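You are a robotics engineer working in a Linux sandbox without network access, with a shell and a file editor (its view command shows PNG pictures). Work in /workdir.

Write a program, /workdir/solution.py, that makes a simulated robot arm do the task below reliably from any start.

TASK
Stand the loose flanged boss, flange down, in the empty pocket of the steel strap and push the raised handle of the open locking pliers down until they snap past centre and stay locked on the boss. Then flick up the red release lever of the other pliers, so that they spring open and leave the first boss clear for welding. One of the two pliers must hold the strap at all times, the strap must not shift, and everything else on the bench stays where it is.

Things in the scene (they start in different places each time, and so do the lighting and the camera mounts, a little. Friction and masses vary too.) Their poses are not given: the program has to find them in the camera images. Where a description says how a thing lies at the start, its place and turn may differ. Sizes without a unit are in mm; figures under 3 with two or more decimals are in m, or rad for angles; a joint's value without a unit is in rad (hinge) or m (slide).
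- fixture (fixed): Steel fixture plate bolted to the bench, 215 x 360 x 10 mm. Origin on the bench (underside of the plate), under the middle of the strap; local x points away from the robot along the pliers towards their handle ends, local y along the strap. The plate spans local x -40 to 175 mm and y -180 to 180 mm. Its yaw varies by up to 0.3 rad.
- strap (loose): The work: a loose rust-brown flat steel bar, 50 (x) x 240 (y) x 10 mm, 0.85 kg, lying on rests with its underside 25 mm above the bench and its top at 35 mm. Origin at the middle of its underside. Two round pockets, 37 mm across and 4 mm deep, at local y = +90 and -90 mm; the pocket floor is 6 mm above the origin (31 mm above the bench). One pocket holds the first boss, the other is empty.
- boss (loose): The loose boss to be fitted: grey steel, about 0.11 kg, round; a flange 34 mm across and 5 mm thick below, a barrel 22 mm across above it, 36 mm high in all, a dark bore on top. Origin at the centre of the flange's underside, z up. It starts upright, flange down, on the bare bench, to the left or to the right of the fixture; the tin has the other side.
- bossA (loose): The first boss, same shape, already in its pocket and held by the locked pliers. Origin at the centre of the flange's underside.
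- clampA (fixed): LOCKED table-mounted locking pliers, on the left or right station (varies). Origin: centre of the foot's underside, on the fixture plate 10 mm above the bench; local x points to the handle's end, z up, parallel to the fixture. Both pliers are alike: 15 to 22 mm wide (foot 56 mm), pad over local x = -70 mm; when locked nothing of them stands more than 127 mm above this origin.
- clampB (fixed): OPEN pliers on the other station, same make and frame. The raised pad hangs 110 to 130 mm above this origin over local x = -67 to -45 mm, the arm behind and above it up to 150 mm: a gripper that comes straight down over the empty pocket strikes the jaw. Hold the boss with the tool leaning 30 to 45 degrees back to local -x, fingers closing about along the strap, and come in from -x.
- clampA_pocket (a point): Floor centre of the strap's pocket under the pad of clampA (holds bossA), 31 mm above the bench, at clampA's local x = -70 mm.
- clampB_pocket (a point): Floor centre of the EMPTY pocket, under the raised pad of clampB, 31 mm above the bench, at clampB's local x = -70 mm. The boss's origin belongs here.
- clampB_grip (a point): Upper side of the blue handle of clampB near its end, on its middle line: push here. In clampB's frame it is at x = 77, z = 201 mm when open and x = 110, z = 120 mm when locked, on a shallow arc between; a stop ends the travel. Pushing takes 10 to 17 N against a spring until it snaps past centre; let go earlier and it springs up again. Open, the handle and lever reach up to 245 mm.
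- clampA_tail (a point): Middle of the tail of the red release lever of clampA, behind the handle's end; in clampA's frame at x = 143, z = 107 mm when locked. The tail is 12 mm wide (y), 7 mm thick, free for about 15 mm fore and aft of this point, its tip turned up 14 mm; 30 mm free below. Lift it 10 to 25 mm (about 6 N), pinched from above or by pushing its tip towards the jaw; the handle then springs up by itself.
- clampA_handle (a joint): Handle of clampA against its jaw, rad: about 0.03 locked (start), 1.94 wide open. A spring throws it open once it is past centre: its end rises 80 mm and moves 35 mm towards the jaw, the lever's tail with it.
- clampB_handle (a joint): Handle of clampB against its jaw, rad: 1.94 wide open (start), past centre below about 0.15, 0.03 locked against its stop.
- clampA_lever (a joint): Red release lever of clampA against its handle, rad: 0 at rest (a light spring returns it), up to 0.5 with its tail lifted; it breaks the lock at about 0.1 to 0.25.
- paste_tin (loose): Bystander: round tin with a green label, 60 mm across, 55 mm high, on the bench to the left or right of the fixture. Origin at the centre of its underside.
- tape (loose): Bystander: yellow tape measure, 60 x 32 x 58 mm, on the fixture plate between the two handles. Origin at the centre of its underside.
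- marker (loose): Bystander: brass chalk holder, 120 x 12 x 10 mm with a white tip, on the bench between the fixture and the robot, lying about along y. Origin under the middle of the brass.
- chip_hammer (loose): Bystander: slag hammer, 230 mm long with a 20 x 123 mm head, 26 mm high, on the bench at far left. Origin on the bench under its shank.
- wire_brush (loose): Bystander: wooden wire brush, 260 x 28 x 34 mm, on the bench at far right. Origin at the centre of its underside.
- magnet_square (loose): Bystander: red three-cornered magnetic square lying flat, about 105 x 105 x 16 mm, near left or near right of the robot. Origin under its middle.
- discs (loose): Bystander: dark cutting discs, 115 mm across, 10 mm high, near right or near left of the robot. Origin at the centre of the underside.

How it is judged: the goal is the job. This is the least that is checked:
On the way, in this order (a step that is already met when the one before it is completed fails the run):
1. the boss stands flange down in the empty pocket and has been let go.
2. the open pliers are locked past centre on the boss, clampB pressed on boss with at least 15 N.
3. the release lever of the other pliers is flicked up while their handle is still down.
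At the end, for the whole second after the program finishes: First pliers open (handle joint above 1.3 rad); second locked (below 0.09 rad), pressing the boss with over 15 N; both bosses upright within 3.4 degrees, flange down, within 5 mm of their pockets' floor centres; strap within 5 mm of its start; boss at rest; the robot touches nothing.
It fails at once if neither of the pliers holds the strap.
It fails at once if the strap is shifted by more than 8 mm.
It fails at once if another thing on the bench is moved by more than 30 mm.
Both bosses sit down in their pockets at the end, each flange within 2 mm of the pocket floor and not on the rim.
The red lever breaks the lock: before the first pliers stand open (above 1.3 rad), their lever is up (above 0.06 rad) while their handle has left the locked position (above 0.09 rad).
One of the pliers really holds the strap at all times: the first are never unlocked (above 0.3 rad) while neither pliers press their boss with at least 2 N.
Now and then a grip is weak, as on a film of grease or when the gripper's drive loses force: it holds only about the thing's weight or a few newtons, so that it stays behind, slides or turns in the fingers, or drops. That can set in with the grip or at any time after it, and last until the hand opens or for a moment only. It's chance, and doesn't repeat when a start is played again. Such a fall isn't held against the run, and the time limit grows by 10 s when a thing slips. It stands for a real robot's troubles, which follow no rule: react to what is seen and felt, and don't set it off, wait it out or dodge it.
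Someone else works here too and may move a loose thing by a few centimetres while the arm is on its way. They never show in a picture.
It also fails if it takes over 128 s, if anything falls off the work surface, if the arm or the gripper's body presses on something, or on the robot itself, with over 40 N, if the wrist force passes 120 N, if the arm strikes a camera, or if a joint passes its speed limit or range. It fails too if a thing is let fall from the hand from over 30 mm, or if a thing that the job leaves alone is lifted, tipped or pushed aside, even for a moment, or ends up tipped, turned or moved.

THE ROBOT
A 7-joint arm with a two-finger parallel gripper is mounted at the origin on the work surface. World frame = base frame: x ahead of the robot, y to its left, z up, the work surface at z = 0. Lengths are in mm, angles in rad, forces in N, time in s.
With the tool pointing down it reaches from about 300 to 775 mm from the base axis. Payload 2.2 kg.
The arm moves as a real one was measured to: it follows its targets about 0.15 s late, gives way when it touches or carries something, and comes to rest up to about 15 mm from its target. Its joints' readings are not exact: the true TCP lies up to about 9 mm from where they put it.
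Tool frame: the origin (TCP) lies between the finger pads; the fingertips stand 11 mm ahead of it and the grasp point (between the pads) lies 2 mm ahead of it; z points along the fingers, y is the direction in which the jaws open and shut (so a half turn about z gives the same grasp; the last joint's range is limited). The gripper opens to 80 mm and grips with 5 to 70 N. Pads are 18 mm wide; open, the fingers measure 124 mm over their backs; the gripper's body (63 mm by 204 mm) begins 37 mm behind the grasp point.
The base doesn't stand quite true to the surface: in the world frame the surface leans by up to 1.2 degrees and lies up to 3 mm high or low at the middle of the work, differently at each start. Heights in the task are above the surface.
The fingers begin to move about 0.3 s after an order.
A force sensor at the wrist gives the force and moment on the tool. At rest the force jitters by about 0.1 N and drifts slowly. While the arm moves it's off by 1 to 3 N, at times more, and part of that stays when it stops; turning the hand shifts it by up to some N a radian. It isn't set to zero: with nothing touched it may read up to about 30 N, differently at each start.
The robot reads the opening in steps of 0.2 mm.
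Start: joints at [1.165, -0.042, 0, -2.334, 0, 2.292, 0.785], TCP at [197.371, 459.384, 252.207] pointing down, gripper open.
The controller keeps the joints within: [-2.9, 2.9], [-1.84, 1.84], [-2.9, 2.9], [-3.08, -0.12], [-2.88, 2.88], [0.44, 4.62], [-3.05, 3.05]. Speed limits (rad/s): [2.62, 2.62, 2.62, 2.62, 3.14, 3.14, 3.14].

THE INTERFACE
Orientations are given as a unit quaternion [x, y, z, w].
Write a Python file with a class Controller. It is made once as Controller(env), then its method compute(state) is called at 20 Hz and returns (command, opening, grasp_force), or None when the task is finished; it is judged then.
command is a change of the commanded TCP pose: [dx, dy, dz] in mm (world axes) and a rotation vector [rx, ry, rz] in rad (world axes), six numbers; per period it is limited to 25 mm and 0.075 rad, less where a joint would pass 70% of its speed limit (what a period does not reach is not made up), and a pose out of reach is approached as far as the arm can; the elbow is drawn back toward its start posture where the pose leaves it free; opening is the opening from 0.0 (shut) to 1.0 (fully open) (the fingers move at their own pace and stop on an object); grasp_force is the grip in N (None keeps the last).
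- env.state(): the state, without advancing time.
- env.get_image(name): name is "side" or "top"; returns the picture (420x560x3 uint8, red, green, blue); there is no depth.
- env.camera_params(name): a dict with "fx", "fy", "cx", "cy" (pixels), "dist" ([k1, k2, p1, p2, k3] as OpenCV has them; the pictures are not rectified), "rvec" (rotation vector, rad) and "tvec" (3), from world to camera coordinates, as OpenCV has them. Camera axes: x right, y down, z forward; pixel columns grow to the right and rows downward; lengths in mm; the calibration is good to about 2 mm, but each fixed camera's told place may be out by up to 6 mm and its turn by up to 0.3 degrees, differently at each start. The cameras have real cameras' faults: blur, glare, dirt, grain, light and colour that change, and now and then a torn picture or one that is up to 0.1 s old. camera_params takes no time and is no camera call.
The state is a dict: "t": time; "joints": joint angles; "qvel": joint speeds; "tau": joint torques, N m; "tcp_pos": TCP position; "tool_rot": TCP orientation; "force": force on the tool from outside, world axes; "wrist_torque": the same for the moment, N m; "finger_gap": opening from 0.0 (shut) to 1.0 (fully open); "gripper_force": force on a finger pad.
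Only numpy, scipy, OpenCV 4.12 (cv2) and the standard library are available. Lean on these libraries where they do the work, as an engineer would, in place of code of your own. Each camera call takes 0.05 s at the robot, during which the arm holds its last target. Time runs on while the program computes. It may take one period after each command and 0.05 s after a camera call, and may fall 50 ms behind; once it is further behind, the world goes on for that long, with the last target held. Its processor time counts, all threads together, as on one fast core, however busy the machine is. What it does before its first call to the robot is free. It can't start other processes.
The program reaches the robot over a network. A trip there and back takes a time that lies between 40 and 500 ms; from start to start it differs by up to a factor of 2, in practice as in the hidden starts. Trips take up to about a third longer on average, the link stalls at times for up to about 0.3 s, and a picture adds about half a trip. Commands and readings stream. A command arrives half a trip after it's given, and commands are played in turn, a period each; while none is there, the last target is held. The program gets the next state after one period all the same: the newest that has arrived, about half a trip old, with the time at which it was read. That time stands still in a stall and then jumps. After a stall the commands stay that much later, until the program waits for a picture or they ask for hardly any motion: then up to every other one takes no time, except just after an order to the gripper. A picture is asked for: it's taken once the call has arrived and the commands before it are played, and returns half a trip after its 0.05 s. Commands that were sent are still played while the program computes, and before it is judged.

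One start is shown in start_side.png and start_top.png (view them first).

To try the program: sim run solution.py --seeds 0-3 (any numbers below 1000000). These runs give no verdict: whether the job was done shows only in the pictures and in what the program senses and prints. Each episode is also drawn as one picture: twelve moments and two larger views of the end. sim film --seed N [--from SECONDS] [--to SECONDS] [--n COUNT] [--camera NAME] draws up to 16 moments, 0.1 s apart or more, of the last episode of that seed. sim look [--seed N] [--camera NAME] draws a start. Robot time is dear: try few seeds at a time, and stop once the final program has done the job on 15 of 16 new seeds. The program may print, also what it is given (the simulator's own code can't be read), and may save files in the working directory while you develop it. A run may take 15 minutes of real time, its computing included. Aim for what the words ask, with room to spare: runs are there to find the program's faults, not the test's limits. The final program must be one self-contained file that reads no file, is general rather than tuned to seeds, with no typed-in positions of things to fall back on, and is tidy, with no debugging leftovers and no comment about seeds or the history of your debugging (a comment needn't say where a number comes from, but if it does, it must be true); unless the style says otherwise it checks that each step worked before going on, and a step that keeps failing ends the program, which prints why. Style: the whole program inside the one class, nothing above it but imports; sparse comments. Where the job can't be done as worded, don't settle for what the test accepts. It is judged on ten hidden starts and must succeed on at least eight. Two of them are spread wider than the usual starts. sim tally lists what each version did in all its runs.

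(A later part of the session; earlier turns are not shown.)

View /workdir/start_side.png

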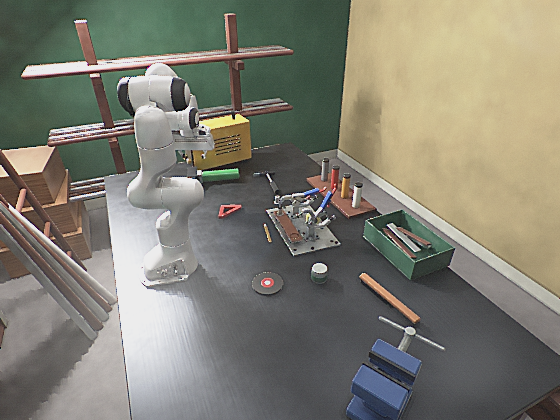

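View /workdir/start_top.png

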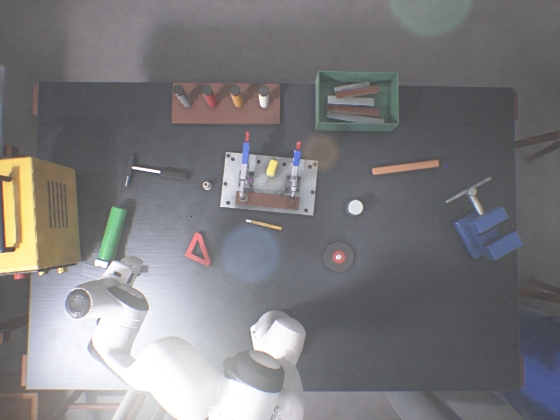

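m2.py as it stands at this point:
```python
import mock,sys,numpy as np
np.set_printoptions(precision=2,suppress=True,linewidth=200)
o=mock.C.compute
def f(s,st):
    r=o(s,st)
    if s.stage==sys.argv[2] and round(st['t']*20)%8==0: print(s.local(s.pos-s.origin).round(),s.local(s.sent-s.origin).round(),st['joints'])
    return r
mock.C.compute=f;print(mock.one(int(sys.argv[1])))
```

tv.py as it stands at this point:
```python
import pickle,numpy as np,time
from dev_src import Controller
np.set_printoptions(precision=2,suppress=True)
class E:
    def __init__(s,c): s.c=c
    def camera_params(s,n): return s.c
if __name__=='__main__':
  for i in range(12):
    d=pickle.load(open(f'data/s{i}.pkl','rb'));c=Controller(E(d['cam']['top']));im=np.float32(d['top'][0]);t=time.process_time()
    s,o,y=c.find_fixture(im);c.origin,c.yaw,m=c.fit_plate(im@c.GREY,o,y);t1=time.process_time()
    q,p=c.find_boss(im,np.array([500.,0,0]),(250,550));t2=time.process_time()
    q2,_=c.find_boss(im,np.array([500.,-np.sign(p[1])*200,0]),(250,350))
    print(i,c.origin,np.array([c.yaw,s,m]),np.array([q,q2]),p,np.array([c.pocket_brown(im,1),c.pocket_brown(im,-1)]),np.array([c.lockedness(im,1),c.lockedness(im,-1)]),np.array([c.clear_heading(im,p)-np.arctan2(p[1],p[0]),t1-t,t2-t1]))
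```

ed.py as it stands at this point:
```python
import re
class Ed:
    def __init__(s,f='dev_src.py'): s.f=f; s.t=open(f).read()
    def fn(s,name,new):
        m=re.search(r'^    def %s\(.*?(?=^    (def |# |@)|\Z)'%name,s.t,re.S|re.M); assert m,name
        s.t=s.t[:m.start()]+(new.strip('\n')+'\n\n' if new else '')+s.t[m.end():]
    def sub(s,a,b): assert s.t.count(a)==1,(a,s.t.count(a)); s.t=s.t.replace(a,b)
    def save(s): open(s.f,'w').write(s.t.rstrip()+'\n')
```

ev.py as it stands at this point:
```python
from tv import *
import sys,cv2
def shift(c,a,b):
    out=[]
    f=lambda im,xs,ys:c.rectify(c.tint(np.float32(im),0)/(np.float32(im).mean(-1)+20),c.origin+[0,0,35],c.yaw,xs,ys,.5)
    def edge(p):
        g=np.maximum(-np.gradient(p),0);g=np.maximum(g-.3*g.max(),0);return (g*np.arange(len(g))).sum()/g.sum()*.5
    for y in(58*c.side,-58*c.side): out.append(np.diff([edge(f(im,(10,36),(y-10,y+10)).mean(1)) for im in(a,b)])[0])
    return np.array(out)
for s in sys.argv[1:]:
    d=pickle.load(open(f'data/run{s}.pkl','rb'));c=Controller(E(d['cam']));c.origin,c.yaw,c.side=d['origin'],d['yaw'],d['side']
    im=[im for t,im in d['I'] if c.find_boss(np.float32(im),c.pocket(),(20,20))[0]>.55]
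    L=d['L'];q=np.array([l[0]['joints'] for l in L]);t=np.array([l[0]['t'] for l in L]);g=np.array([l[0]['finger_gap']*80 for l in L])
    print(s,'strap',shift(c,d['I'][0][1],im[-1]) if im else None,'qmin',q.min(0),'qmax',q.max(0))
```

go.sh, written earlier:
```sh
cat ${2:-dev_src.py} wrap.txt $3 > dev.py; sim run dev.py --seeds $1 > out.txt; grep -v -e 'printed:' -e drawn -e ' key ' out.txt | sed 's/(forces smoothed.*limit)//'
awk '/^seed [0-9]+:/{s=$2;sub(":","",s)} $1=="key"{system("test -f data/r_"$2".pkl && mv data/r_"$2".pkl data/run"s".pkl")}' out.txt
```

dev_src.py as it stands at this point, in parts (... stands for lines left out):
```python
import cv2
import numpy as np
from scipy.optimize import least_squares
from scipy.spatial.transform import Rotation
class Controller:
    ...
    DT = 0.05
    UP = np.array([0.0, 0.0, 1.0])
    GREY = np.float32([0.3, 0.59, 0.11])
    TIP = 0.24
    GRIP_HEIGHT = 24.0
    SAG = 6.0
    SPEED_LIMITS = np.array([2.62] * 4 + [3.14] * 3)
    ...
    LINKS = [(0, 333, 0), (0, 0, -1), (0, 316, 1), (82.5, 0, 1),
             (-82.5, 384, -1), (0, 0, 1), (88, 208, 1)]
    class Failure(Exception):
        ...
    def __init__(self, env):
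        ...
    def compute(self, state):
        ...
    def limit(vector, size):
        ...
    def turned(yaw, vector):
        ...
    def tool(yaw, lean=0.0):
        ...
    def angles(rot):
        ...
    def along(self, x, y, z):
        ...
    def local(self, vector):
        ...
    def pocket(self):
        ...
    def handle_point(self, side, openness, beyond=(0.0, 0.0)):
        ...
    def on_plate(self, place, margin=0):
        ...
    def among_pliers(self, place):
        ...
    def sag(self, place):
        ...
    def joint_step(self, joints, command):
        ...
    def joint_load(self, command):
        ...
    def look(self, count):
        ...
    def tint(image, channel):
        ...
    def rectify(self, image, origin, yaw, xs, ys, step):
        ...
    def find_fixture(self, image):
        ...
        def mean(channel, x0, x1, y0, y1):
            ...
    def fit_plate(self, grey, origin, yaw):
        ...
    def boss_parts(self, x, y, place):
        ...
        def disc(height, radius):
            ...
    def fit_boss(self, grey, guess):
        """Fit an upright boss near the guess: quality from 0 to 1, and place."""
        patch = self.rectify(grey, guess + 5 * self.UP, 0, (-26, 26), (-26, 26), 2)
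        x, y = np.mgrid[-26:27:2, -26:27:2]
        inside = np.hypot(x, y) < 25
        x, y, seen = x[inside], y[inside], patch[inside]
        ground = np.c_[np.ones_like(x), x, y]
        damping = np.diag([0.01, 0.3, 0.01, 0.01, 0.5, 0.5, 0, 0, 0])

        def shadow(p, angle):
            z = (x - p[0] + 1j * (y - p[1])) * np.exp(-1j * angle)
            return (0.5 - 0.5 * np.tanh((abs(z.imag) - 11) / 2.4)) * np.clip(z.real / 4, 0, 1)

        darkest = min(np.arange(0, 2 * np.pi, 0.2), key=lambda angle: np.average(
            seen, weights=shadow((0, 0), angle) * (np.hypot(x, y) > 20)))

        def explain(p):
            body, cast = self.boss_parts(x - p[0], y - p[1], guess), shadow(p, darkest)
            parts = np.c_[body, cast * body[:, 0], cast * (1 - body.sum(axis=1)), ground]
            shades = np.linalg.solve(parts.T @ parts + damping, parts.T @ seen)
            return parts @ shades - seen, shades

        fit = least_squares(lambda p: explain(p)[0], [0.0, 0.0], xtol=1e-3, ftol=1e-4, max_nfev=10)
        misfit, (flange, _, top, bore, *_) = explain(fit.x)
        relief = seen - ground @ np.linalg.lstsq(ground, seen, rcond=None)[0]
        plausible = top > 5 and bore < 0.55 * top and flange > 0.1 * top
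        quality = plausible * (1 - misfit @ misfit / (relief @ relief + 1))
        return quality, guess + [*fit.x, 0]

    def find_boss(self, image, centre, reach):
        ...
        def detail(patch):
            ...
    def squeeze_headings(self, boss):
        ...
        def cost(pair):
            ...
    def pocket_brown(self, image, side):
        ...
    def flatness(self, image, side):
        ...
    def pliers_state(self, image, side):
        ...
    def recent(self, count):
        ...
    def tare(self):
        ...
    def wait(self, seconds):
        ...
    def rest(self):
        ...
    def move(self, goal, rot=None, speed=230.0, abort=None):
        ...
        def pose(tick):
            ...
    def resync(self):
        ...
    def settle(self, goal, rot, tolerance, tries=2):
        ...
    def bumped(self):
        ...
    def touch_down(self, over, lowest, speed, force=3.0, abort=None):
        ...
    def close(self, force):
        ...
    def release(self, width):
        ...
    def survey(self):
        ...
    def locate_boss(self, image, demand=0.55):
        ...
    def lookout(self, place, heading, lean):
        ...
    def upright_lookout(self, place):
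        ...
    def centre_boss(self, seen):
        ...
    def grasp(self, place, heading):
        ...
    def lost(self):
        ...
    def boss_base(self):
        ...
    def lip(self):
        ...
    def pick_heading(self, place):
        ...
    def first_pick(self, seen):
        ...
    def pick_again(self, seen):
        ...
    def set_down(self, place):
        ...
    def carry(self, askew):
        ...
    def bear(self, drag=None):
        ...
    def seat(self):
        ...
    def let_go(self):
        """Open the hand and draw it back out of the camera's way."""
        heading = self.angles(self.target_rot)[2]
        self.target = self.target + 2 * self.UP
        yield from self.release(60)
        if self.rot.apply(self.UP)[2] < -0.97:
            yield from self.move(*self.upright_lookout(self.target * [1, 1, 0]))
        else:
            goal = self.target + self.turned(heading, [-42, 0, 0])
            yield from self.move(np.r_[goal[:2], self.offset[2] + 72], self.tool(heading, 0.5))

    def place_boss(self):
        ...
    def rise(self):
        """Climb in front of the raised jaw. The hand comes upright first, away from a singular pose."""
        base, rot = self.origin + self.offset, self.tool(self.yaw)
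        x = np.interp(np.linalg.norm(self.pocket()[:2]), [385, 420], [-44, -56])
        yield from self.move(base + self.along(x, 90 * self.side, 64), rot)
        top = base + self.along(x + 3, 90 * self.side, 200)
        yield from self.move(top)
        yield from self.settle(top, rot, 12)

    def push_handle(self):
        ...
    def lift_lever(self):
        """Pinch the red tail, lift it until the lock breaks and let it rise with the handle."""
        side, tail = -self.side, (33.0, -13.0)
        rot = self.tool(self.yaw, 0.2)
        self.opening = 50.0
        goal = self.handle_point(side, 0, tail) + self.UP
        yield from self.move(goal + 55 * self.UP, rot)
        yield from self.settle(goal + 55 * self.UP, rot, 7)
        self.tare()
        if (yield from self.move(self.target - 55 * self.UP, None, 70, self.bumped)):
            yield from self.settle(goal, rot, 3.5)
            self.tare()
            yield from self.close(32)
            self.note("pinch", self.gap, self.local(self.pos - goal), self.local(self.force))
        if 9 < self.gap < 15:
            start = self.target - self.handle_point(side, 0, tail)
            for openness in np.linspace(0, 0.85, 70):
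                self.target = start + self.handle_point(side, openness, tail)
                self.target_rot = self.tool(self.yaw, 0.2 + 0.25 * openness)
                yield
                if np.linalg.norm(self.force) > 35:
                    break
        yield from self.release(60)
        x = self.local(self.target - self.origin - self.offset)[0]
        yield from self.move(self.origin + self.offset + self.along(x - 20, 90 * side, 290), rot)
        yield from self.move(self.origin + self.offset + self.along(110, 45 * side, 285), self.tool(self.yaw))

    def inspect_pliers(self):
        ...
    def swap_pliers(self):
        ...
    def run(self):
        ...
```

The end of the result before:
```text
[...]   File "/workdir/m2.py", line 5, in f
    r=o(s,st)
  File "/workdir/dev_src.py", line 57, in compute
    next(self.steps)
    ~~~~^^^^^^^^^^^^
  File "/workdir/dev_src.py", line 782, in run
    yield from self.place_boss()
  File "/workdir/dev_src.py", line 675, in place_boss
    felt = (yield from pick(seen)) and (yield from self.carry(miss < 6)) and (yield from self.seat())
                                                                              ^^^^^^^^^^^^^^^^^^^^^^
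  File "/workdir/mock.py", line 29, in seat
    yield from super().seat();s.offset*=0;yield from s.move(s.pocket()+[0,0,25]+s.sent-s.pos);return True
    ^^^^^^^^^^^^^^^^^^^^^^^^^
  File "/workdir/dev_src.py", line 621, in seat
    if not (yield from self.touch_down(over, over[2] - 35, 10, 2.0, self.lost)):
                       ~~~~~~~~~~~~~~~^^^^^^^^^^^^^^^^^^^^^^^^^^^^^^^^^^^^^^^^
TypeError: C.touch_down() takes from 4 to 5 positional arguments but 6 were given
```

```bash
cd /workdir; sed -i 's/speed,f=3)/speed,f=3,a=0)/' mock.py; OMP_NUM_THREADS=1 python3 mock.py; python3 m2.py 34 placed | head -16; python3 -c "
from tv import *
d=pickle.load(open('data/run1.pkl','rb'));c=Controller(E(d['cam']));c.origin,c.yaw,c.side=d['origin'],d['yaw'],d['side']
q,p=c.find_boss(np.float32(d['I'][0][1]),np.array([500.,200,0]),(250,350));print(q,p,c.local(p-c.origin))"
```

```text
3 68.0 400 0.21 [368. 303.   0.] [-23. 386.   0.] {} {4: 0.02}
8 74.95 417 0.22 [ 417. -344.    0.] [  18. -242.    0.] {'grasp': 8} {5: 0.0}
28 73.8 534 0.19 [ 355. -276.    0.] [-343. -312.    0.] {} {5: 0.0}
31 74.35000000000001 394 0.34 [ 517. -446.    0.] [ 110. -354.    0.] {'grasp': 10, 'level': 5, 'placed': 77} {4: 0.0}
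34 70.5 386 -0.18 [485. 395.   0.] [149. 266.   0.] {'grasp': 7, 'placed': 128} {4: 0.0}
36 72.35000000000001 417 0.28 [ 545. -323.    0.] [  71. -309.    0.] {} {4: 0.05}
44 68.9 406 -0.07 [389. 413.   0.] [-136.  472.    0.] {} {4: 0.03}
53 69.35000000000001 387 -0.12 [371. 363.   0.] [  7. 296.   0.] {} {4: 0.03}
65 73.60000000000001 393 -0.09 [ 623. -345.    0.] [ 254. -333.    0.] {} {4: 0.02}
85 73.95 393 -0.03 [ 604. -396.    0.] [ 230. -377.    0.] {} {4: 0.03}
[67.7   71.325 73.26  74.95 ]
[-32. -90.  70.] [-15. -90.  62.] [-0.03  0.36  0.04 -3.04 -0.06  3.91  0.73]
[-42. -90.  74.] [-35. -90.  64.] [-0.03  0.33  0.04 -3.07 -0.07  3.92  0.73]
[-54. -90.  75.] [-43. -90.  66.] [-0.04  0.12  0.05 -3.07 -0.08  3.48  0.75]
[-64. -90.  76.] [-42. -90. 133.] [-0.47  0.03  0.43 -3.03 -0.27  3.18  0.9 ]
[-66. -88.  77.] [-40. -90. 199.] [-1.19  0.03  1.16 -3.03 -0.25  3.15  0.88]
[-72. -80.  80.] [-40. -90. 200.] [-1.92  0.06  1.87 -3.04 -0.28  3.1   0.9 ]
[-72. -79.  95.] [-71. -79.  96.] [-2.15  0.17  2.   -3.02 -0.65  2.99  1.15]
[-72. -79.  95.] [-59. -83. 137.] [-2.07  0.19  1.89 -3.01 -0.76  2.97  1.23]
[-67. -81. 111.] [-44. -89. 189.] [-2.12  0.34  1.91 -2.98 -0.89  2.8   1.32]
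[-51. -86. 164.] [-40. -90. 200.] [-2.18  0.62  2.04 -2.9  -0.86  2.42  1.32]
[-40. -90. 200.] [-40. -90. 200.] [-2.16  0.72  2.1  -2.83 -0.81  2.23  1.31]
[-40. -90. 200.] [ -2. -90. 210.] [-2.14  0.74  2.08 -2.82 -0.82  2.22  1.32]
[-35. -90. 201.] [ 81. -90. 232.] [-2.12  0.74  2.06 -2.81 -0.83  2.21  1.32]
[ 42. -90. 221.] [109. -90. 235.] [-1.88  0.59  1.92 -2.59 -0.73  2.25  1.27]
[ 93. -90. 234.] [127. -90. 236.] [-1.71  0.48  1.79 -2.45 -0.64  2.29  1.2 ]
[126. -90. 236.] [127. -90. 236.] [-1.74  0.39  1.76 -2.51 -0.77  2.65  1.28]
0.6223952668177526 [ 539.75 -143.99    0.  ] [ -36.66 -311.31    0.  ]
```

```bash
cd /workdir; cat > e12.py <<'E'
from ed import Ed
e=Ed()
e.sub("plausible = top > 5 and bore < 0.55 * top and flange > 0.1 * top","plausible = np.clip(top / 15, 0, 1) * (bore < 0.55 * top and flange > 0.1 * top)")
e.sub('''        yield from self.settle(top, rot, 12)
''','''        yield from self.settle(top, rot, 12, 3)
        if np.linalg.norm(self.pos - top) > 22:
            raise self.Failure("the arm cannot get above the open pliers")
''')
e.sub('''                    break
        yield from self.release(60)
        x = ''','''                    break
        elif self.gap < 30:
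            # Shut on nothing: aim lower next time. Shut on the handle: aim further out.
            self.offset += self.along(0, 0, -6) if self.gap <= 9 else self.along(7, 0, 0)
        yield from self.release(60)
        x = ''')
e.save()
E
python3 e12.py; bash go.sh 24-27 | grep -v -e flatness -e correction -e landed; python3 ev.py 24 25 26 27; sed -n '1,70p;300,900p' dev_src.py
```

```text
seed 24: ran (78.82 s, 0.29 s of it while the program computed)
  peaks : {'wrist_N': 27.64, 'joint_speed': 0.55}; upsets: ['boss was moved 35 mm at 3.2 s']
    1.9 survey [502.7   31.79   0.  ] -0.34 48.7 0.18 0.85 0.58
    1.9 boss 0.83 [535.55 451.31   0.  ]
    4.1 boss 0.87 [503.43 436.33   0.  ]
    8.5 bench 14.96 0.11 1.68
    10.4 squeeze 21.45 [ 4.61  4.17 -5.77] [-0.08  0.14 -0.03]
    14.0 squeeze 21.45 [ 3.13  3.1  -3.18] [ 0.31 -0.47  2.01]
    19.1 boss 0.81 [499.55 451.49   0.  ]
    19.1 offset [11.45 -7.27 14.96]
    23.6 grasp 20.88 59.83 [ 0.19  0.35 -0.99] [-0.42 -0.28  1.06]
    33.0 strap top 7.83
    41.8 wall [-16.61   3.89   0.63] [ 1.43 -0.03  5.22]
    46.5 level [-0.71  3.11  1.25] [-0.01  0.01  1.  ] [-0.   -0.9   5.49] 20.88 59.84
    49.0 on strap 0.79 -0.1 88.56
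    49.0 placed True [-0.1  -1.44  1.  ]
    59.7 pushed [-5.37 -2.69  1.24] [-8.09 -3.85 19.02]
    69.3 pinch 11.77 [-0.14 -7.4  -0.06] [-4.22 -6.35  2.47]
seed 25: ran (78.99 s, 0.3 s of it while the program computed)
  peaks : {'wrist_N': 28.24, 'joint_speed': 0.5}
    2.1 survey [486.76  33.72   0.  ] 0.07 47.0 0.42 0.89 0.63
    2.1 boss 0.89 [346.44 345.35   0.  ]
    4.2 boss 0.88 [346.45 345.29   0.  ]
    9.3 bench 4.09 0.03 1.6
    11.3 squeeze 21.45 [ 3.02  3.22 -5.4 ] [ 0.09  0.13 -0.17]
    15.2 squeeze 21.45 [ 2.04  3.14 -1.7 ] [-0.11 -0.81  3.62]
    20.3 boss 0.89 [341.64 345.6    0.  ]
    20.3 offset [11.11  7.09  4.09]
    25.2 grasp 20.88 59.99 [-0.06  0.52 -0.17] [-0.07  0.46  0.09]
    33.4 strap top 3.64
    42.4 wall [-16.72   1.18  -0.39] [1.51 0.42 5.19]
    45.4 level [-0.09  1.57  0.05] [-0.01 -0.    1.  ] [2.27 0.08 3.04] 20.88 59.99
    47.5 on strap 0.79 -0.53 90.46
    47.5 placed True [-0.53  0.46  1.  ]
    58.6 pushed [-5.04 -1.41 -3.71] [-9.77 -1.22 19.31]
    69.2 pinch 11.77 [-0.89 -5.98  0.31] [-1.05 -3.88  0.53]
seed 26: ran (86.15 s, 0.18 s of it while the program computed)
  peaks : {'wrist_N': 28.12, 'joint_speed': 0.55}
    1.7 survey [514.2  -58.06   0.  ] 0.19 47.45 0.39 -0.8 0.56
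    1.7 boss 0.92 [ 395.13 -211.08    0.  ]
    7.1 boss 0.91 [ 395.17 -211.04    0.  ]
    11.8 bench 3.86 0.64 2.21
    13.7 squeeze 21.45 [ 3.68 -2.92 -4.88] [-0.42  0.08  1.17]
    17.6 squeeze 21.45 [ 2.62 -0.73 -2.54] [-0.94  0.22  3.77]
    22.8 boss 0.92 [ 390.48 -210.2     0.  ]
    22.8 offset [14.   -6.33  3.86]
    26.3 grasp 20.88 59.99 [-3.57 -0.64  0.58] [ 0.23  0.45 -0.74]
    32.6 strap top 3.44
    40.8 wall [-16.5   -0.43   0.12] [1.29 0.44 4.87]
    45.5 level [0.   1.38 0.95] [-0.01  0.    1.  ] [ 0.08 -0.42  4.23] 20.88 60.0
    47.6 on strap 0.0 -9.48 -58.06
    47.6 boss 0.3 [736.97  70.7    0.  ]
    50.0 on strap 0.0 -0.43 -87.76
    50.0 boss 0.3 [736.98  70.72   0.  ]
    53.4 on strap 0.82 -0.85 -88.18
    53.4 placed True [-0.85  1.82  1.  ]
    65.7 pushed [-4.97  2.64 -1.82] [-8.62  3.19 19.24]
    76.7 pinch 11.58 [ 4.96  3.42 -0.43] [-2.8   2.76  1.53]
seed 27: ran (84.91 s, 0.12 s of it while the program computed)
  peaks : {'wrist_N': 27.21, 'joint_speed': 0.52}; upsets: ['boss was moved 32 mm at 3.0 s']
    1.8 survey [ 448.09 -109.48    0.  ] -0.18 47.65 0.25 0.78 0.58
    1.8 boss 0.92 [469.8  278.96   0.  ]
    4.2 boss 0.89 [442.82 296.94   0.  ]
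    8.8 bench 10.95 -0.01 1.56
    10.7 squeeze 21.45 [ 4.05  2.85 -5.56] [-0.04  0.15 -0.2 ]
    14.3 squeeze 21.45 [ 2.56  2.63 -2.06] [0.06 0.28 2.95]
    19.2 boss 0.92 [447.64 296.25   0.  ]
    19.2 offset [ 2.72  6.87 10.95]
    23.7 grasp 21.64 7.48 [-0.05  0.59 -0.15] [0.2  0.38 0.09]
    24.7 SET DOWN 3.04 0.0
    27.2 on strap 0.0 0.0 70.0
    27.2 boss 0.15 [700.3   83.98   0.  ]
    29.5 on strap 0.0 0.0 70.0
    29.5 boss 0.93 [434.83 293.31   0.  ]
    29.5 placed False [-85.08 303.93 -31.  ]
    34.0 grasp 20.88 59.61 [-2.21 -1.19  0.95] [-0.26  0.31  0.65]
    43.1 strap top 7.03
    51.3 wall [-16.63   0.64   0.15] [ 1.01 -0.26  4.31]
    54.2 level [-1.23  1.8   0.51] [-0.02 -0.    1.  ] [ 0.63 -0.12  4.83] 20.88 59.6
    56.4 on strap 0.77 -2.17 89.87
    56.4 placed True [-2.17 -0.13  1.  ]
    66.8 pushed [-5.38 -1.34  1.03] [-10.09  -1.    19.39]
    75.4 pinch 11.77 [-3.55 -6.31 -0.76] [ 0.77 -4.81 -1.69]
4 run
24 strap [-2.42 -1.09] qmin [-0.15 -0.04 -0.94 -2.66 -0.22  2.13 -0.12] qmax [ 1.59  0.97  0.2  -1.66  0.55  3.76  2.03]
25 strap [ 0.12 -0.45] qmin [-0.1  -0.1  -0.63 -2.78 -0.28  2.13  0.06] qmax [ 1.77  0.7   0.35 -1.68  0.83  4.12  1.5 ]
26 strap [-0.27 -0.19] qmin [-0.9  -0.62 -0.64 -2.81 -0.35  2.08 -1.92] qmax [ 1.16  0.72  0.23 -1.64  2.39  2.95  1.09]
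27 strap [-2.18 -0.5 ] qmin [-0.42 -0.2  -0.78 -2.89 -0.25  2.16 -0.1 ] qmax [ 1.69  0.76  0.26 -1.84  0.81  4.22  1.35]
import cv2
import numpy as np
from scipy.optimize import least_squares
from scipy.spatial.transform import Rotation


class Controller:
    """Seats the boss, locks the open pliers on it and releases the other pliers.

    The steps are generators that yield once per control period. The top camera
    gives the layout; touch ties it to the arm's own coordinates.
    """

    DT = 0.05
    UP = np.array([0.0, 0.0, 1.0])
    GREY = np.float32([0.3, 0.59, 0.11])
    TIP = 0.24
    GRIP_HEIGHT = 24.0
    SAG = 6.0
    SPEED_LIMITS = np.array([2.62] * 4 + [3.14] * 3)
    # Modified Denavit-Hartenberg rows: a, d, sin(alpha)
    LINKS = [(0, 333, 0), (0, 0, -1), (0, 316, 1), (82.5, 0, 1),
             (-82.5, 384, -1), (0, 0, 1), (88, 208, 1)]

    class Failure(Exception):
        pass

    def __init__(self, env):
        cv2.setNumThreads(1)
        self.env = env
        c = env.camera_params("top")
        self.K = np.array([[c["fx"], 0, c["cx"]], [0, c["fy"], c["cy"]], [0, 0, 1.0]])
        self.dist = np.array(c["dist"], float)
        self.view = Rotation.from_rotvec(np.array(c["rvec"], float)).as_matrix()
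        self.tvec = np.array(c["tvec"], float)
        self.eye = -self.view.T @ self.tvec
        self.opening, self.grip = 80.0, 20.0
        self.history, self.commands = [], []
        self.offset, self.calibrated, self.weakened = np.zeros(3), False, False
        self.steps = self.run()

    def compute(self, state):
        self.t = state["t"]
        self.pos = np.array(state["tcp_pos"], float)
        self.rot = Rotation.from_quat(state["tool_rot"])
        self.gap = 80.0 * state["finger_gap"]
        self.joints = np.array(state["joints"], float)
        self.pad_force = state["gripper_force"]
        if not self.history:
            self.target, self.target_rot = self.pos.copy(), self.rot
            self.sent, self.sent_rot = self.pos.copy(), self.rot
            self.zero = np.array(state["force"], float)
        self.history = self.history[-19:] + [np.r_[self.pos, state["force"], self.gap, self.t]]
        self.weakened |= self.pad_force < 0.7 * self.grip or self.gap < 20
        self.force = self.recent(3)[:, 3:6].mean(0) - self.zero
        try:
            next(self.steps)
        except StopIteration:
            return None
        shift = self.limit(self.target - self.sent, 24.0)
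        turn = self.limit((self.target_rot * self.sent_rot.inv()).as_rotvec(), 0.074)
        self.sent = self.sent + shift
        self.sent_rot = Rotation.from_rotvec(turn) * self.sent_rot
        self.commands = self.commands[-19:] + [np.r_[shift, turn]]
        return np.r_[shift, turn], self.opening / 80.0, self.grip

    # Geometry

    @staticmethod
    def limit(vector, size):
        """Brownness of a pocket as a share of the strap's: near 1 when it is empty."""
        strap = self.rectify(self.tint(image, 0), self.origin + 35 * self.UP, self.yaw,
                             (-12, 4), (-160, 160), 2).mean(0)
        plate, middle = strap[80 + 75 * side], 80 + 45 * side
        return (strap[middle - 4:middle + 5].mean() - plate) / max(np.median(strap[50:110]) - plate, 1)

    def flatness(self, image, side):
        """Seen from above, the blue sleeve of a raised handle is shorter and begins further out."""
        blue = self.rectify(self.tint(image, 2), self.origin + self.along(0, 90 * side, 125),
                            self.yaw, (90, 250), (-40, 40), 1)
        blue = cv2.blur(blue, (11, 3))
        profile = blue.max(axis=1) - np.median(blue, axis=1)
        sleeve = np.flatnonzero(profile >= 0.5 * np.percentile(profile, 85))
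        return len(sleeve) - (np.median(sleeve) - len(sleeve) / 2)

    def pliers_state(self, image, side):
        """True if locked, False if open, None if the handle is not seen properly."""
        excess = self.flatness(image, side) - self.half_open
        self.note("flatness", side, excess)
        return bool(excess > 0) if 2 < abs(excess) < 32 else None

    # Motion

    def recent(self, count):
        return np.array(self.history[-count:])

    def tare(self):
        self.zero = self.recent(5)[:, 3:6].mean(0)
        self.force = np.zeros(3)

    def wait(self, seconds):
        for _ in range(round(seconds / self.DT)):
            yield

    def rest(self):
        """Wait until the orders given so far show in the readings and the arm stands still."""
        yield from self.wait(self.lag)
        for _ in range(20):
            span = np.ptp(self.recent(4), axis=0)
            if span[:3].max() < 0.4 and span[7] > 0.09:
                return
            yield

    def move(self, goal, rot=None, speed=230.0, abort=None):
        """Move the target along a line with ramped speed; false if abort() stopped it."""
        start, rot = self.target.copy(), self.target_rot if rot is None else rot
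        angles = self.angles(self.target_rot)
        turn = self.angles(rot) - angles
        swing = rot.apply([0, 0, -230]) - self.target_rot.apply([0, 0, -230])
        length = max(np.linalg.norm(goal - start), np.linalg.norm(goal - start + swing))
        seconds = max(length / speed, np.linalg.norm(turn) / 1.4)
        pace = np.convolve(np.ones(int(seconds / self.DT) + 1), np.ones(6 if seconds > 0.06 else 2))
        shares = np.r_[0, np.cumsum(pace)] / pace.sum()

        def pose(tick):
            share = np.interp(tick, np.arange(len(shares)), shares)
            return start + share * (goal - start), Rotation.from_euler("xyz", angles + share * turn)

        tick = 0.0
        while tick < len(pace):
            ahead, ahead_rot = pose(tick + 1)
            command = np.r_[ahead - self.target, (ahead_rot * self.target_rot.inv()).as_rotvec()]
            tick += 1 / np.clip(self.joint_load(command) / 0.5, 1, 8)
            self.target, self.target_rot = pose(tick)
            yield
            if abort and abort():
                yield from self.move(self.pos.copy())
                return False
        return True

    def resync(self):
        """If the free arm rests far from its target, the robot has dropped part of a command."""
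        if np.linalg.norm(self.sent - self.pos) > 13:
            self.note("RESYNC", self.sent - self.pos)
            self.target, self.target_rot = self.sent, self.sent_rot = self.pos.copy(), self.rot

    def settle(self, goal, rot, tolerance, tries=2):
        """Take out what friction, load and speed limits leave between the free arm and its goal."""
        yield from self.rest()
        for _ in range(tries):
            error, twist = goal - self.pos, rot * self.rot.inv()
            if np.abs(error).max() < tolerance and twist.magnitude() < 0.025 + 0.005 * tolerance:
                return
            self.resync()
            yield from self.move(self.target + error, twist * self.target_rot, 150)
            yield from self.rest()

    def bumped(self):
        return np.linalg.norm(self.force) > 9

    def touch_down(self, over, lowest, speed, force=3.0, abort=None):
        """Descend over a point until something is felt; false if nothing is, down to the lowest."""
        for _ in range(int((self.pos[2] - lowest + 30) / speed / self.DT)):
            if self.force[2] > force or self.pos[2] < lowest or (abort and abort()):
                break
            self.target = self.target + self.DT * np.r_[0.8 * (over - self.pos)[:2], -speed]
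            yield
        self.target = self.target + speed * (self.lag - 0.1) * self.UP
        return self.force[2] > force

    def close(self, force):
        self.opening, self.grip = 0.0, force
        start = self.gap
        for _ in range(50):
            yield
            span = np.ptp(self.recent(4), axis=0)
            if self.gap < start - 2 and span[6] < 0.3 and span[7] > 0.09:
                return

    def release(self, width):
        self.opening = width
        enough = min(self.gap + 8, width - 1)
        for _ in range(50):
            yield
            if self.gap > enough:
                return

    # The job

    def survey(self):
        for _ in range(3):
            start = self.t
            image = yield from self.look(3)
            # A picture takes about one and a half network trips.
            self.lag = np.clip((self.t - start) / 4.5 + 0.17, 0.3, 1.0)
            score, origin, yaw = self.find_fixture(image)
            self.origin, self.yaw, misfit = self.fit_plate(image @ self.GREY, origin, yaw)
            emptier = self.pocket_brown(image, 1) - self.pocket_brown(image, -1)
            self.side = 1 if emptier > 0 else -1
            self.half_open = (self.flatness(image, 1) + self.flatness(image, -1)) / 2
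            self.note("survey", self.origin, self.yaw, score, misfit, emptier, self.lag)
            if score > 25 and misfit < 1.5 and self.pliers_state(image, -self.side):
                self.first_image = image
                self.offset = self.limit(self.pocket() * [1, 1, 0], self.SAG)
                self.lean = np.interp(np.linalg.norm(self.pocket()[:2]), [405, 475], [0.54, 0.62])
                return
        raise self.Failure("the fixture is not recognised in the pictures")

    def locate_boss(self, image, demand=0.55):
        """Where the camera sees the loose boss: on the strap's free end, the plate or the bench."""
        for attempt in range(4):
            if self.calibrated:
                end = self.origin + self.along(0, 70 * self.side, 33)
                quality, place = self.find_boss(image, end, (40, 50))
                x, y, _ = self.local(place - self.origin)
                self.note("on strap", quality, x, y)
                if quality > 0.45 and abs(x) < 25 and abs(y) < 120:
                    return np.r_[place[:2], 35 if np.hypot(x, y - 90 * self.side) > 6 else 32]
            quality, place = self.find_boss(image, np.array([500.0, 0, 0]), (250, 550))
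            self.note("boss", quality, place)
            if quality > (0.55 if attempt else demand):
                return place + self.on_plate(place) * 10 * (self.eye - place) / self.eye[2]
            if attempt < 2 and np.linalg.norm(self.target[:2]) > 400:
                yield from self.move(self.target - self.limit(self.target * [1, 1, 0], 50))
            yield from self.wait(attempt)
            image = yield from self.look(3)
        raise self.Failure("no upright loose boss is seen")
< truncated lines 316-349 >
...+ 33]
        normals, distances = [], []
        for heading in (first, second, first):
            yield from self.move(np.r_[self.target[:2], level[2]])
            yield from self.move(level, self.tool(heading))
            yield from self.close(15)
            self.note("squeeze", self.gap, self.pos - level, self.force)
            if 20.8 < self.gap < 23.5:
                normals.append(self.rot.apply([0, 1, 0])[:2])
                distances.append(normals[-1] @ self.pos[:2])
            elif heading == second:
                return None
            yield from self.release(64)
            if len(normals) == 2:
                return np.r_[np.linalg.solve(normals, distances), bench]
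        return None

    def grasp(self, place, heading):
        rot = self.tool(heading, self.lean)
        goal = place + self.GRIP_HEIGHT * self.UP - rot.apply([0, 0, 2])
        yield from self.move(goal + 2 * self.UP, rot, 120)
        yield from self.settle(goal, rot, 2.5)
        self.tare()
        yield from self.close(60)
        yield from self.wait(0.15)
        self.weakened = False
        self.in_hand = self.rot.inv().apply(place - self.pos) * [1, 0, 1]
        self.axis_in_hand = self.rot.inv().apply(self.UP) * [1, 0, 1]
        self.note("grasp", self.gap, self.pad_force, self.turned(-heading, self.pos - goal), self.force)
        return 20 < self.gap < 24

    def lost(self):
        return self.gap < 12

    def boss_base(self):
        return self.pos + self.rot.apply(self.in_hand)

    def lip(self):
        """The edge of the flange nearest the robot, from the pocket's floor in fixture axes."""
        backward = np.cross(self.axis_in_hand, [0, -1, 0])
        return self.local(self.boss_base() + 17 * self.rot.apply(backward) - self.pocket())

    def pick_heading(self, place):
        """Near the fixture, the wide hand is turned so that it clears the pliers."""
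        x, y, _ = self.local(place - self.offset - self.origin)
        if abs(y) < 280:
            inward = np.interp(abs(y), [200, 240, 270], [0.55, 0.2, 0]) * (abs(y) > 140 and x > -50)
            return self.yaw - np.sign(y) * inward
        radial = np.arctan2(place[1], place[0])
        return radial + np.clip((self.yaw - radial) / 2, -0.5, 0.2)

    def first_pick(self, seen):
        """Pick up the boss, and learn from it the offset between camera and arm."""
        place = yield from self.centre_boss(seen)
        yield from self.release(64)
        if place is None:
            yield from self.move(np.r_[self.target[:2], 75])
            return False
        heading = self.pick_heading(place)
        yield from self.move(self.target + 30 * self.UP)
        yield from self.move(*self.lookout(place, heading, self.lean))
        image = yield from self.look(3)
        seen = yield from self.locate_boss(image, 0.72)
        self.note("offset", place - seen)
        if np.linalg.norm((place - seen)[:2]) > 28:
            return False
        self.offset = place - seen - self.sag(place)
        self.calibrated = yield from self.grasp(place, heading)
        return self.calibrated

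    def pick_again(self, seen):
        place = seen + self.offset + self.sag(seen)
        heading = self.pick_heading(place)
        hover = place + self.turned(heading, [-40, 0, max(40, 66 - seen[2])])
        rot = self.tool(heading, self.lean)
        self.opening = 64.0
        yield from self.move(hover, rot)
        yield from self.settle(hover, rot, 8)
        held = yield from self.grasp(place, heading)
        self.calibrated = held or abs(self.local(seen - self.origin)[1]) < 220
        return held

    def set_down(self, place):
        """Stand the boss on a flat spot, to be gripped afresh."""
        self.note("SET DOWN", self.gap, self.pad_force)
        over = place - self.target_rot.apply(self.in_hand)
        if (yield from self.move(np.r_[over[:2], self.target[2]], None, 120, self.lost)):
            yield from self.rest()
            self.tare()
            yield from self.touch_down(over, over[2] - 6, 16, 1.8, self.lost)

    def carry(self, askew):
        """Bring the boss along the front of the fixture, low where the arm has room to fold."""
        base, stood = self.origin + self.offset, self.boss_base()
        lane, height = (-63, 60) if self.local(base)[0] > 425 else (-45, 80)
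        x, y, z = self.local(self.pos - base)
        yield from self.move(base + self.along(x, y, height if z < 45 else z + 17), speed=100)
        yield from self.wait(self.lag - 0.2)
        if self.weakened:
            yield from self.set_down(stood)
            return False
        path = [(-12, y, 76)]
        if z < 45:
            path = [(min(x, lane), y, height), (lane, 54 * self.side, height), (-45, 54 * self.side, 84)]
        for point in path:
            goal = base + self.along(*point) + 10 * self.weakened * self.UP
            if not (yield from self.move(goal, self.tool(self.yaw, self.lean), 170, self.lost)):
                return False
        if self.weakened or askew:
            yield from self.set_down(base + self.along(-9, 48 * self.side, 35))
            return False
        return True

    def bear(self, drag=None):
        """One period of pressing the boss down lightly while giving way to the pocket's wall."""
        pull, sideways, load = self.local(self.force)
        sideways -= np.clip(sideways, -0.3, 0.3)
        self.target = self.target + self.DT * self.along(
            np.clip(pull - 0.3, -3, 3) if drag is None else -drag,
            np.clip(0.8 * sideways, -3, 3), np.clip(0.7 * (load - 4.5), -5, 5))
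        yield

    def seat(self):
        """Dip the tilted flange into the pocket, draw it home and level it; true if it feels seated."""
        rot = self.tool(self.yaw, self.lean + self.TIP)
        hang = rot.apply(self.in_hand)
        over = self.pocket() + self.along(8, -36 * self.side, 24) - hang
        if not (yield from self.move(over, rot, 120, self.lost)):
            return False
        yield from self.settle(over, rot, 9)
        self.tare()
        if not (yield from self.touch_down(over, over[2] - 35, 10, 2.0, self.lost)):
            return False
        if self.weakened:
            return False
        self.offset[2] += self.lip()[2] - 4
        self.note("strap top", self.offset[2])
        over = self.pocket() + self.along(9, 0, 12) - hang
        yield from self.move(self.target + 13 * self.UP)
        yield from self.move(self.target + self.along(0, 36 * self.side, 0), speed=80)
        yield from self.rest()
        self.tare()
        if not (yield from self.touch_down(over, over[2] - 12, 7, 1.8, self.lost)):
            return False
        self.note("landed", self.lip())
        self.target = self.target + self.along(-2, 0, 0)
        for _ in range(120):
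            pull, _, load = self.local(self.force)
            short, _, height = self.lip() + [17, 0, 0]
            if pull > 1.0 + 0.33 * max(load, 3) or short < (0.5 if height < 1.2 else -5):
                break
            yield from self.bear(np.clip(0.8 * short, 2, 5))
        self.note("wall", self.lip(), self.local(self.force))
        self.target = self.target + self.along(2 * self.lag, 0, 1)
        step = Rotation.from_rotvec(self.along(0, (self.TIP + 0.03) / 45, 0))
        arm = self.pos - self.pocket() - self.along(*self.lip())
        for _ in range(45):
            self.target = self.target + step.apply(arm) - arm
            self.target_rot, arm = step * self.target_rot, step.apply(arm)
            yield from self.bear()
        for tick in range(50):
            yield from self.bear()
            error = self.local(self.boss_base() - self.pocket())
            if tick * self.DT > self.lag and error[2] < 0.8:
                break
        self.note("level", error, self.local(self.rot.apply(self.axis_in_hand)), self.local(self.force), self.gap, self.pad_force)
        return abs(error[2]) < 1.5 and not self.weakened

    def let_go(self):
        """Open the hand and draw it back out of the camera's way."""
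        heading = self.angles(self.target_rot)[2]
        self.target = self.target + 2 * self.UP
        yield from self.release(60)
        if self.rot.apply(self.UP)[2] < -0.97:
            yield from self.move(*self.upright_lookout(self.target * [1, 1, 0]))
        else:
            goal = self.target + self.turned(heading, [-42, 0, 0])
            yield from self.move(np.r_[goal[:2], self.offset[2] + 72], self.tool(heading, 0.5))

    def place_boss(self):
        seen = yield from self.locate_boss(self.first_image)
        miss = np.inf
        for _ in range(6):
            pick = self.pick_again if self.calibrated else self.first_pick
            # Left partly over the pocket, the boss may stand tilted.
            felt = (yield from pick(seen)) and (yield from self.carry(miss < 6)) and (yield from self.seat())
            left = self.boss_base() if self.calibrated and not self.lost() else None
            firm = not self.weakened
            yield from self.let_go()
            image = yield from self.look(1)
            seen = yield from self.locate_boss(image)
            if left is not None and seen[2] > 30:
                # Even a boss that slipped is still midway between the fingers.
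                x, y, _ = self.local(left - seen - self.offset)
                self.note("correction", x, y, firm)
                if np.hypot(x, y) < 20:
                    self.offset += self.along(x * firm, y, 0)
            miss = np.linalg.norm((seen + self.offset - self.pocket())[:2])
            self.note("placed", felt, self.local(seen + self.offset - self.pocket()))
            if felt and miss < 6:
                return
        raise self.Failure("the boss could not be seated in the pocket")

    def rise(self):
        """Climb in front of the raised jaw. The hand comes upright first, away from a singular pose."""
        base, rot = self.origin + self.offset, self.tool(self.yaw)
        x = np.interp(np.linalg.norm(self.pocket()[:2]), [385, 420], [-44, -56])
        yield from self.move(base + self.along(x, 90 * self.side, 64), rot)
        top = base + self.along(x + 3, 90 * self.side, 200)
        yield from self.move(top)
        yield from self.settle(top, rot, 12, 3)
        if np.linalg.norm(self.pos - top) > 22:
            raise self.Failure("the arm cannot get above the open pliers")

    def push_handle(self):
        """Follow the handle's arc with shut fingers and press on until its stop is felt."""
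        self.opening, self.grip = 0.0, 40.0
        rot = self.tool(self.yaw, 0.33)
        tip = rot.apply([-3, 0, 11])
        start, stop = (self.handle_point(self.side, openness) - tip for openness in (1, 0))
        yield from self.move(start + self.along(-55, 0, 12), self.tool(self.yaw, 0.05))
        yield from self.move(start + self.along(-20, 0, 14), rot)
        yield from self.settle(self.target, rot, 6)
        self.tare()
        bias = self.along(0, self.local(self.target - self.pos)[1], 0) - tip
        yield from self.move(self.handle_point(self.side, 1) + bias, speed=50)
        for openness in np.linspace(1, 0, 50):
            self.target = self.handle_point(self.side, openness) + bias
            yield
            if np.linalg.norm(self.force) > 32:
                break
        for _ in range(90):
            if np.linalg.norm(self.force) > 32 or self.force[2] > 19 or self.pos[2] < stop[2] - 25:
                break
            self.target = self.target - 11 * self.DT * self.UP
            yield
        self.note("pushed", self.local(self.pos - stop), self.local(self.force))
        if np.abs(self.pos - stop).max() < 12:
            self.offset[2] += 0.7 * (self.pos - stop)[2]
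        yield from self.move(self.pos + self.along(-8, 0, 25), speed=80)
        yield from self.move(start + self.along(-75, 0, -10), self.tool(self.yaw, 0.05))

    def lift_lever(self):
        """Pinch the red tail, lift it until the lock breaks and let it rise with the handle."""
        side, tail = -self.side, (33.0, -13.0)
        rot = self.tool(self.yaw, 0.2)
        self.opening = 50.0
        goal = self.handle_point(side, 0, tail) + self.UP
        yield from self.move(goal + 55 * self.UP, rot)
        yield from self.settle(goal + 55 * self.UP, rot, 7)
        self.tare()
        if (yield from self.move(self.target - 55 * self.UP, None, 70, self.bumped)):
            yield from self.settle(goal, rot, 3.5)
            self.tare()
            yield from self.close(32)
            self.note("pinch", self.gap, self.local(self.pos - goal), self.local(self.force))
        if 9 < self.gap < 15:
            start = self.target - self.handle_point(side, 0, tail)
            for openness in np.linspace(0, 0.85, 70):
                self.target = start + self.handle_point(side, openness, tail)
                self.target_rot = self.tool(self.yaw, 0.2 + 0.25 * openness)
                yield
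                if np.linalg.norm(self.force) > 35:
                    break
        elif self.gap < 30:
            # Shut on nothing: aim lower next time. Shut on the handle: aim further out.
            self.offset += self.along(0, 0, -6) if self.gap <= 9 else self.along(7, 0, 0)
        yield from self.release(60)
        x = self.local(self.target - self.origin - self.offset)[0]
        yield from self.move(self.origin + self.offset + self.along(x - 20, 90 * side, 290), rot)
        yield from self.move(self.origin + self.offset + self.along(110, 45 * side, 285), self.tool(self.yaw))

    def inspect_pliers(self):
        """States of the second and the first pliers, seen with the arm drawn back."""
        base = self.origin + self.offset
        for attempt in range(3):
            x = np.clip(450 - self.local(base)[0], -70, 10) - 20 * attempt
            yield from self.move(base + self.along(x, 0, 210), self.tool(self.yaw), 280)
            image = yield from self.look(1 + attempt)
            states = [self.pliers_state(image, side) for side in (self.side, -self.side)]
            if None not in states:
                return states
        raise self.Failure("the handles of the pliers cannot be made out")

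    def swap_pliers(self):
        """The first pliers are only released once the second are seen locked."""
        second_locked = False
        for _ in range(6):
            yield from self.lift_lever() if second_locked else self.push_handle()
            second_locked, first_locked = yield from self.inspect_pliers()
            if second_locked and not first_locked:
                return
        raise self.Failure("the first pliers do not open" if second_locked else "the open pliers do not lock")

    def run(self):
        try:
            yield from self.survey()
            yield from self.place_boss()
            yield from self.rise()
            yield from self.swap_pliers()
        except self.Failure as failure:
            print(f"Stopped: {failure}")
```

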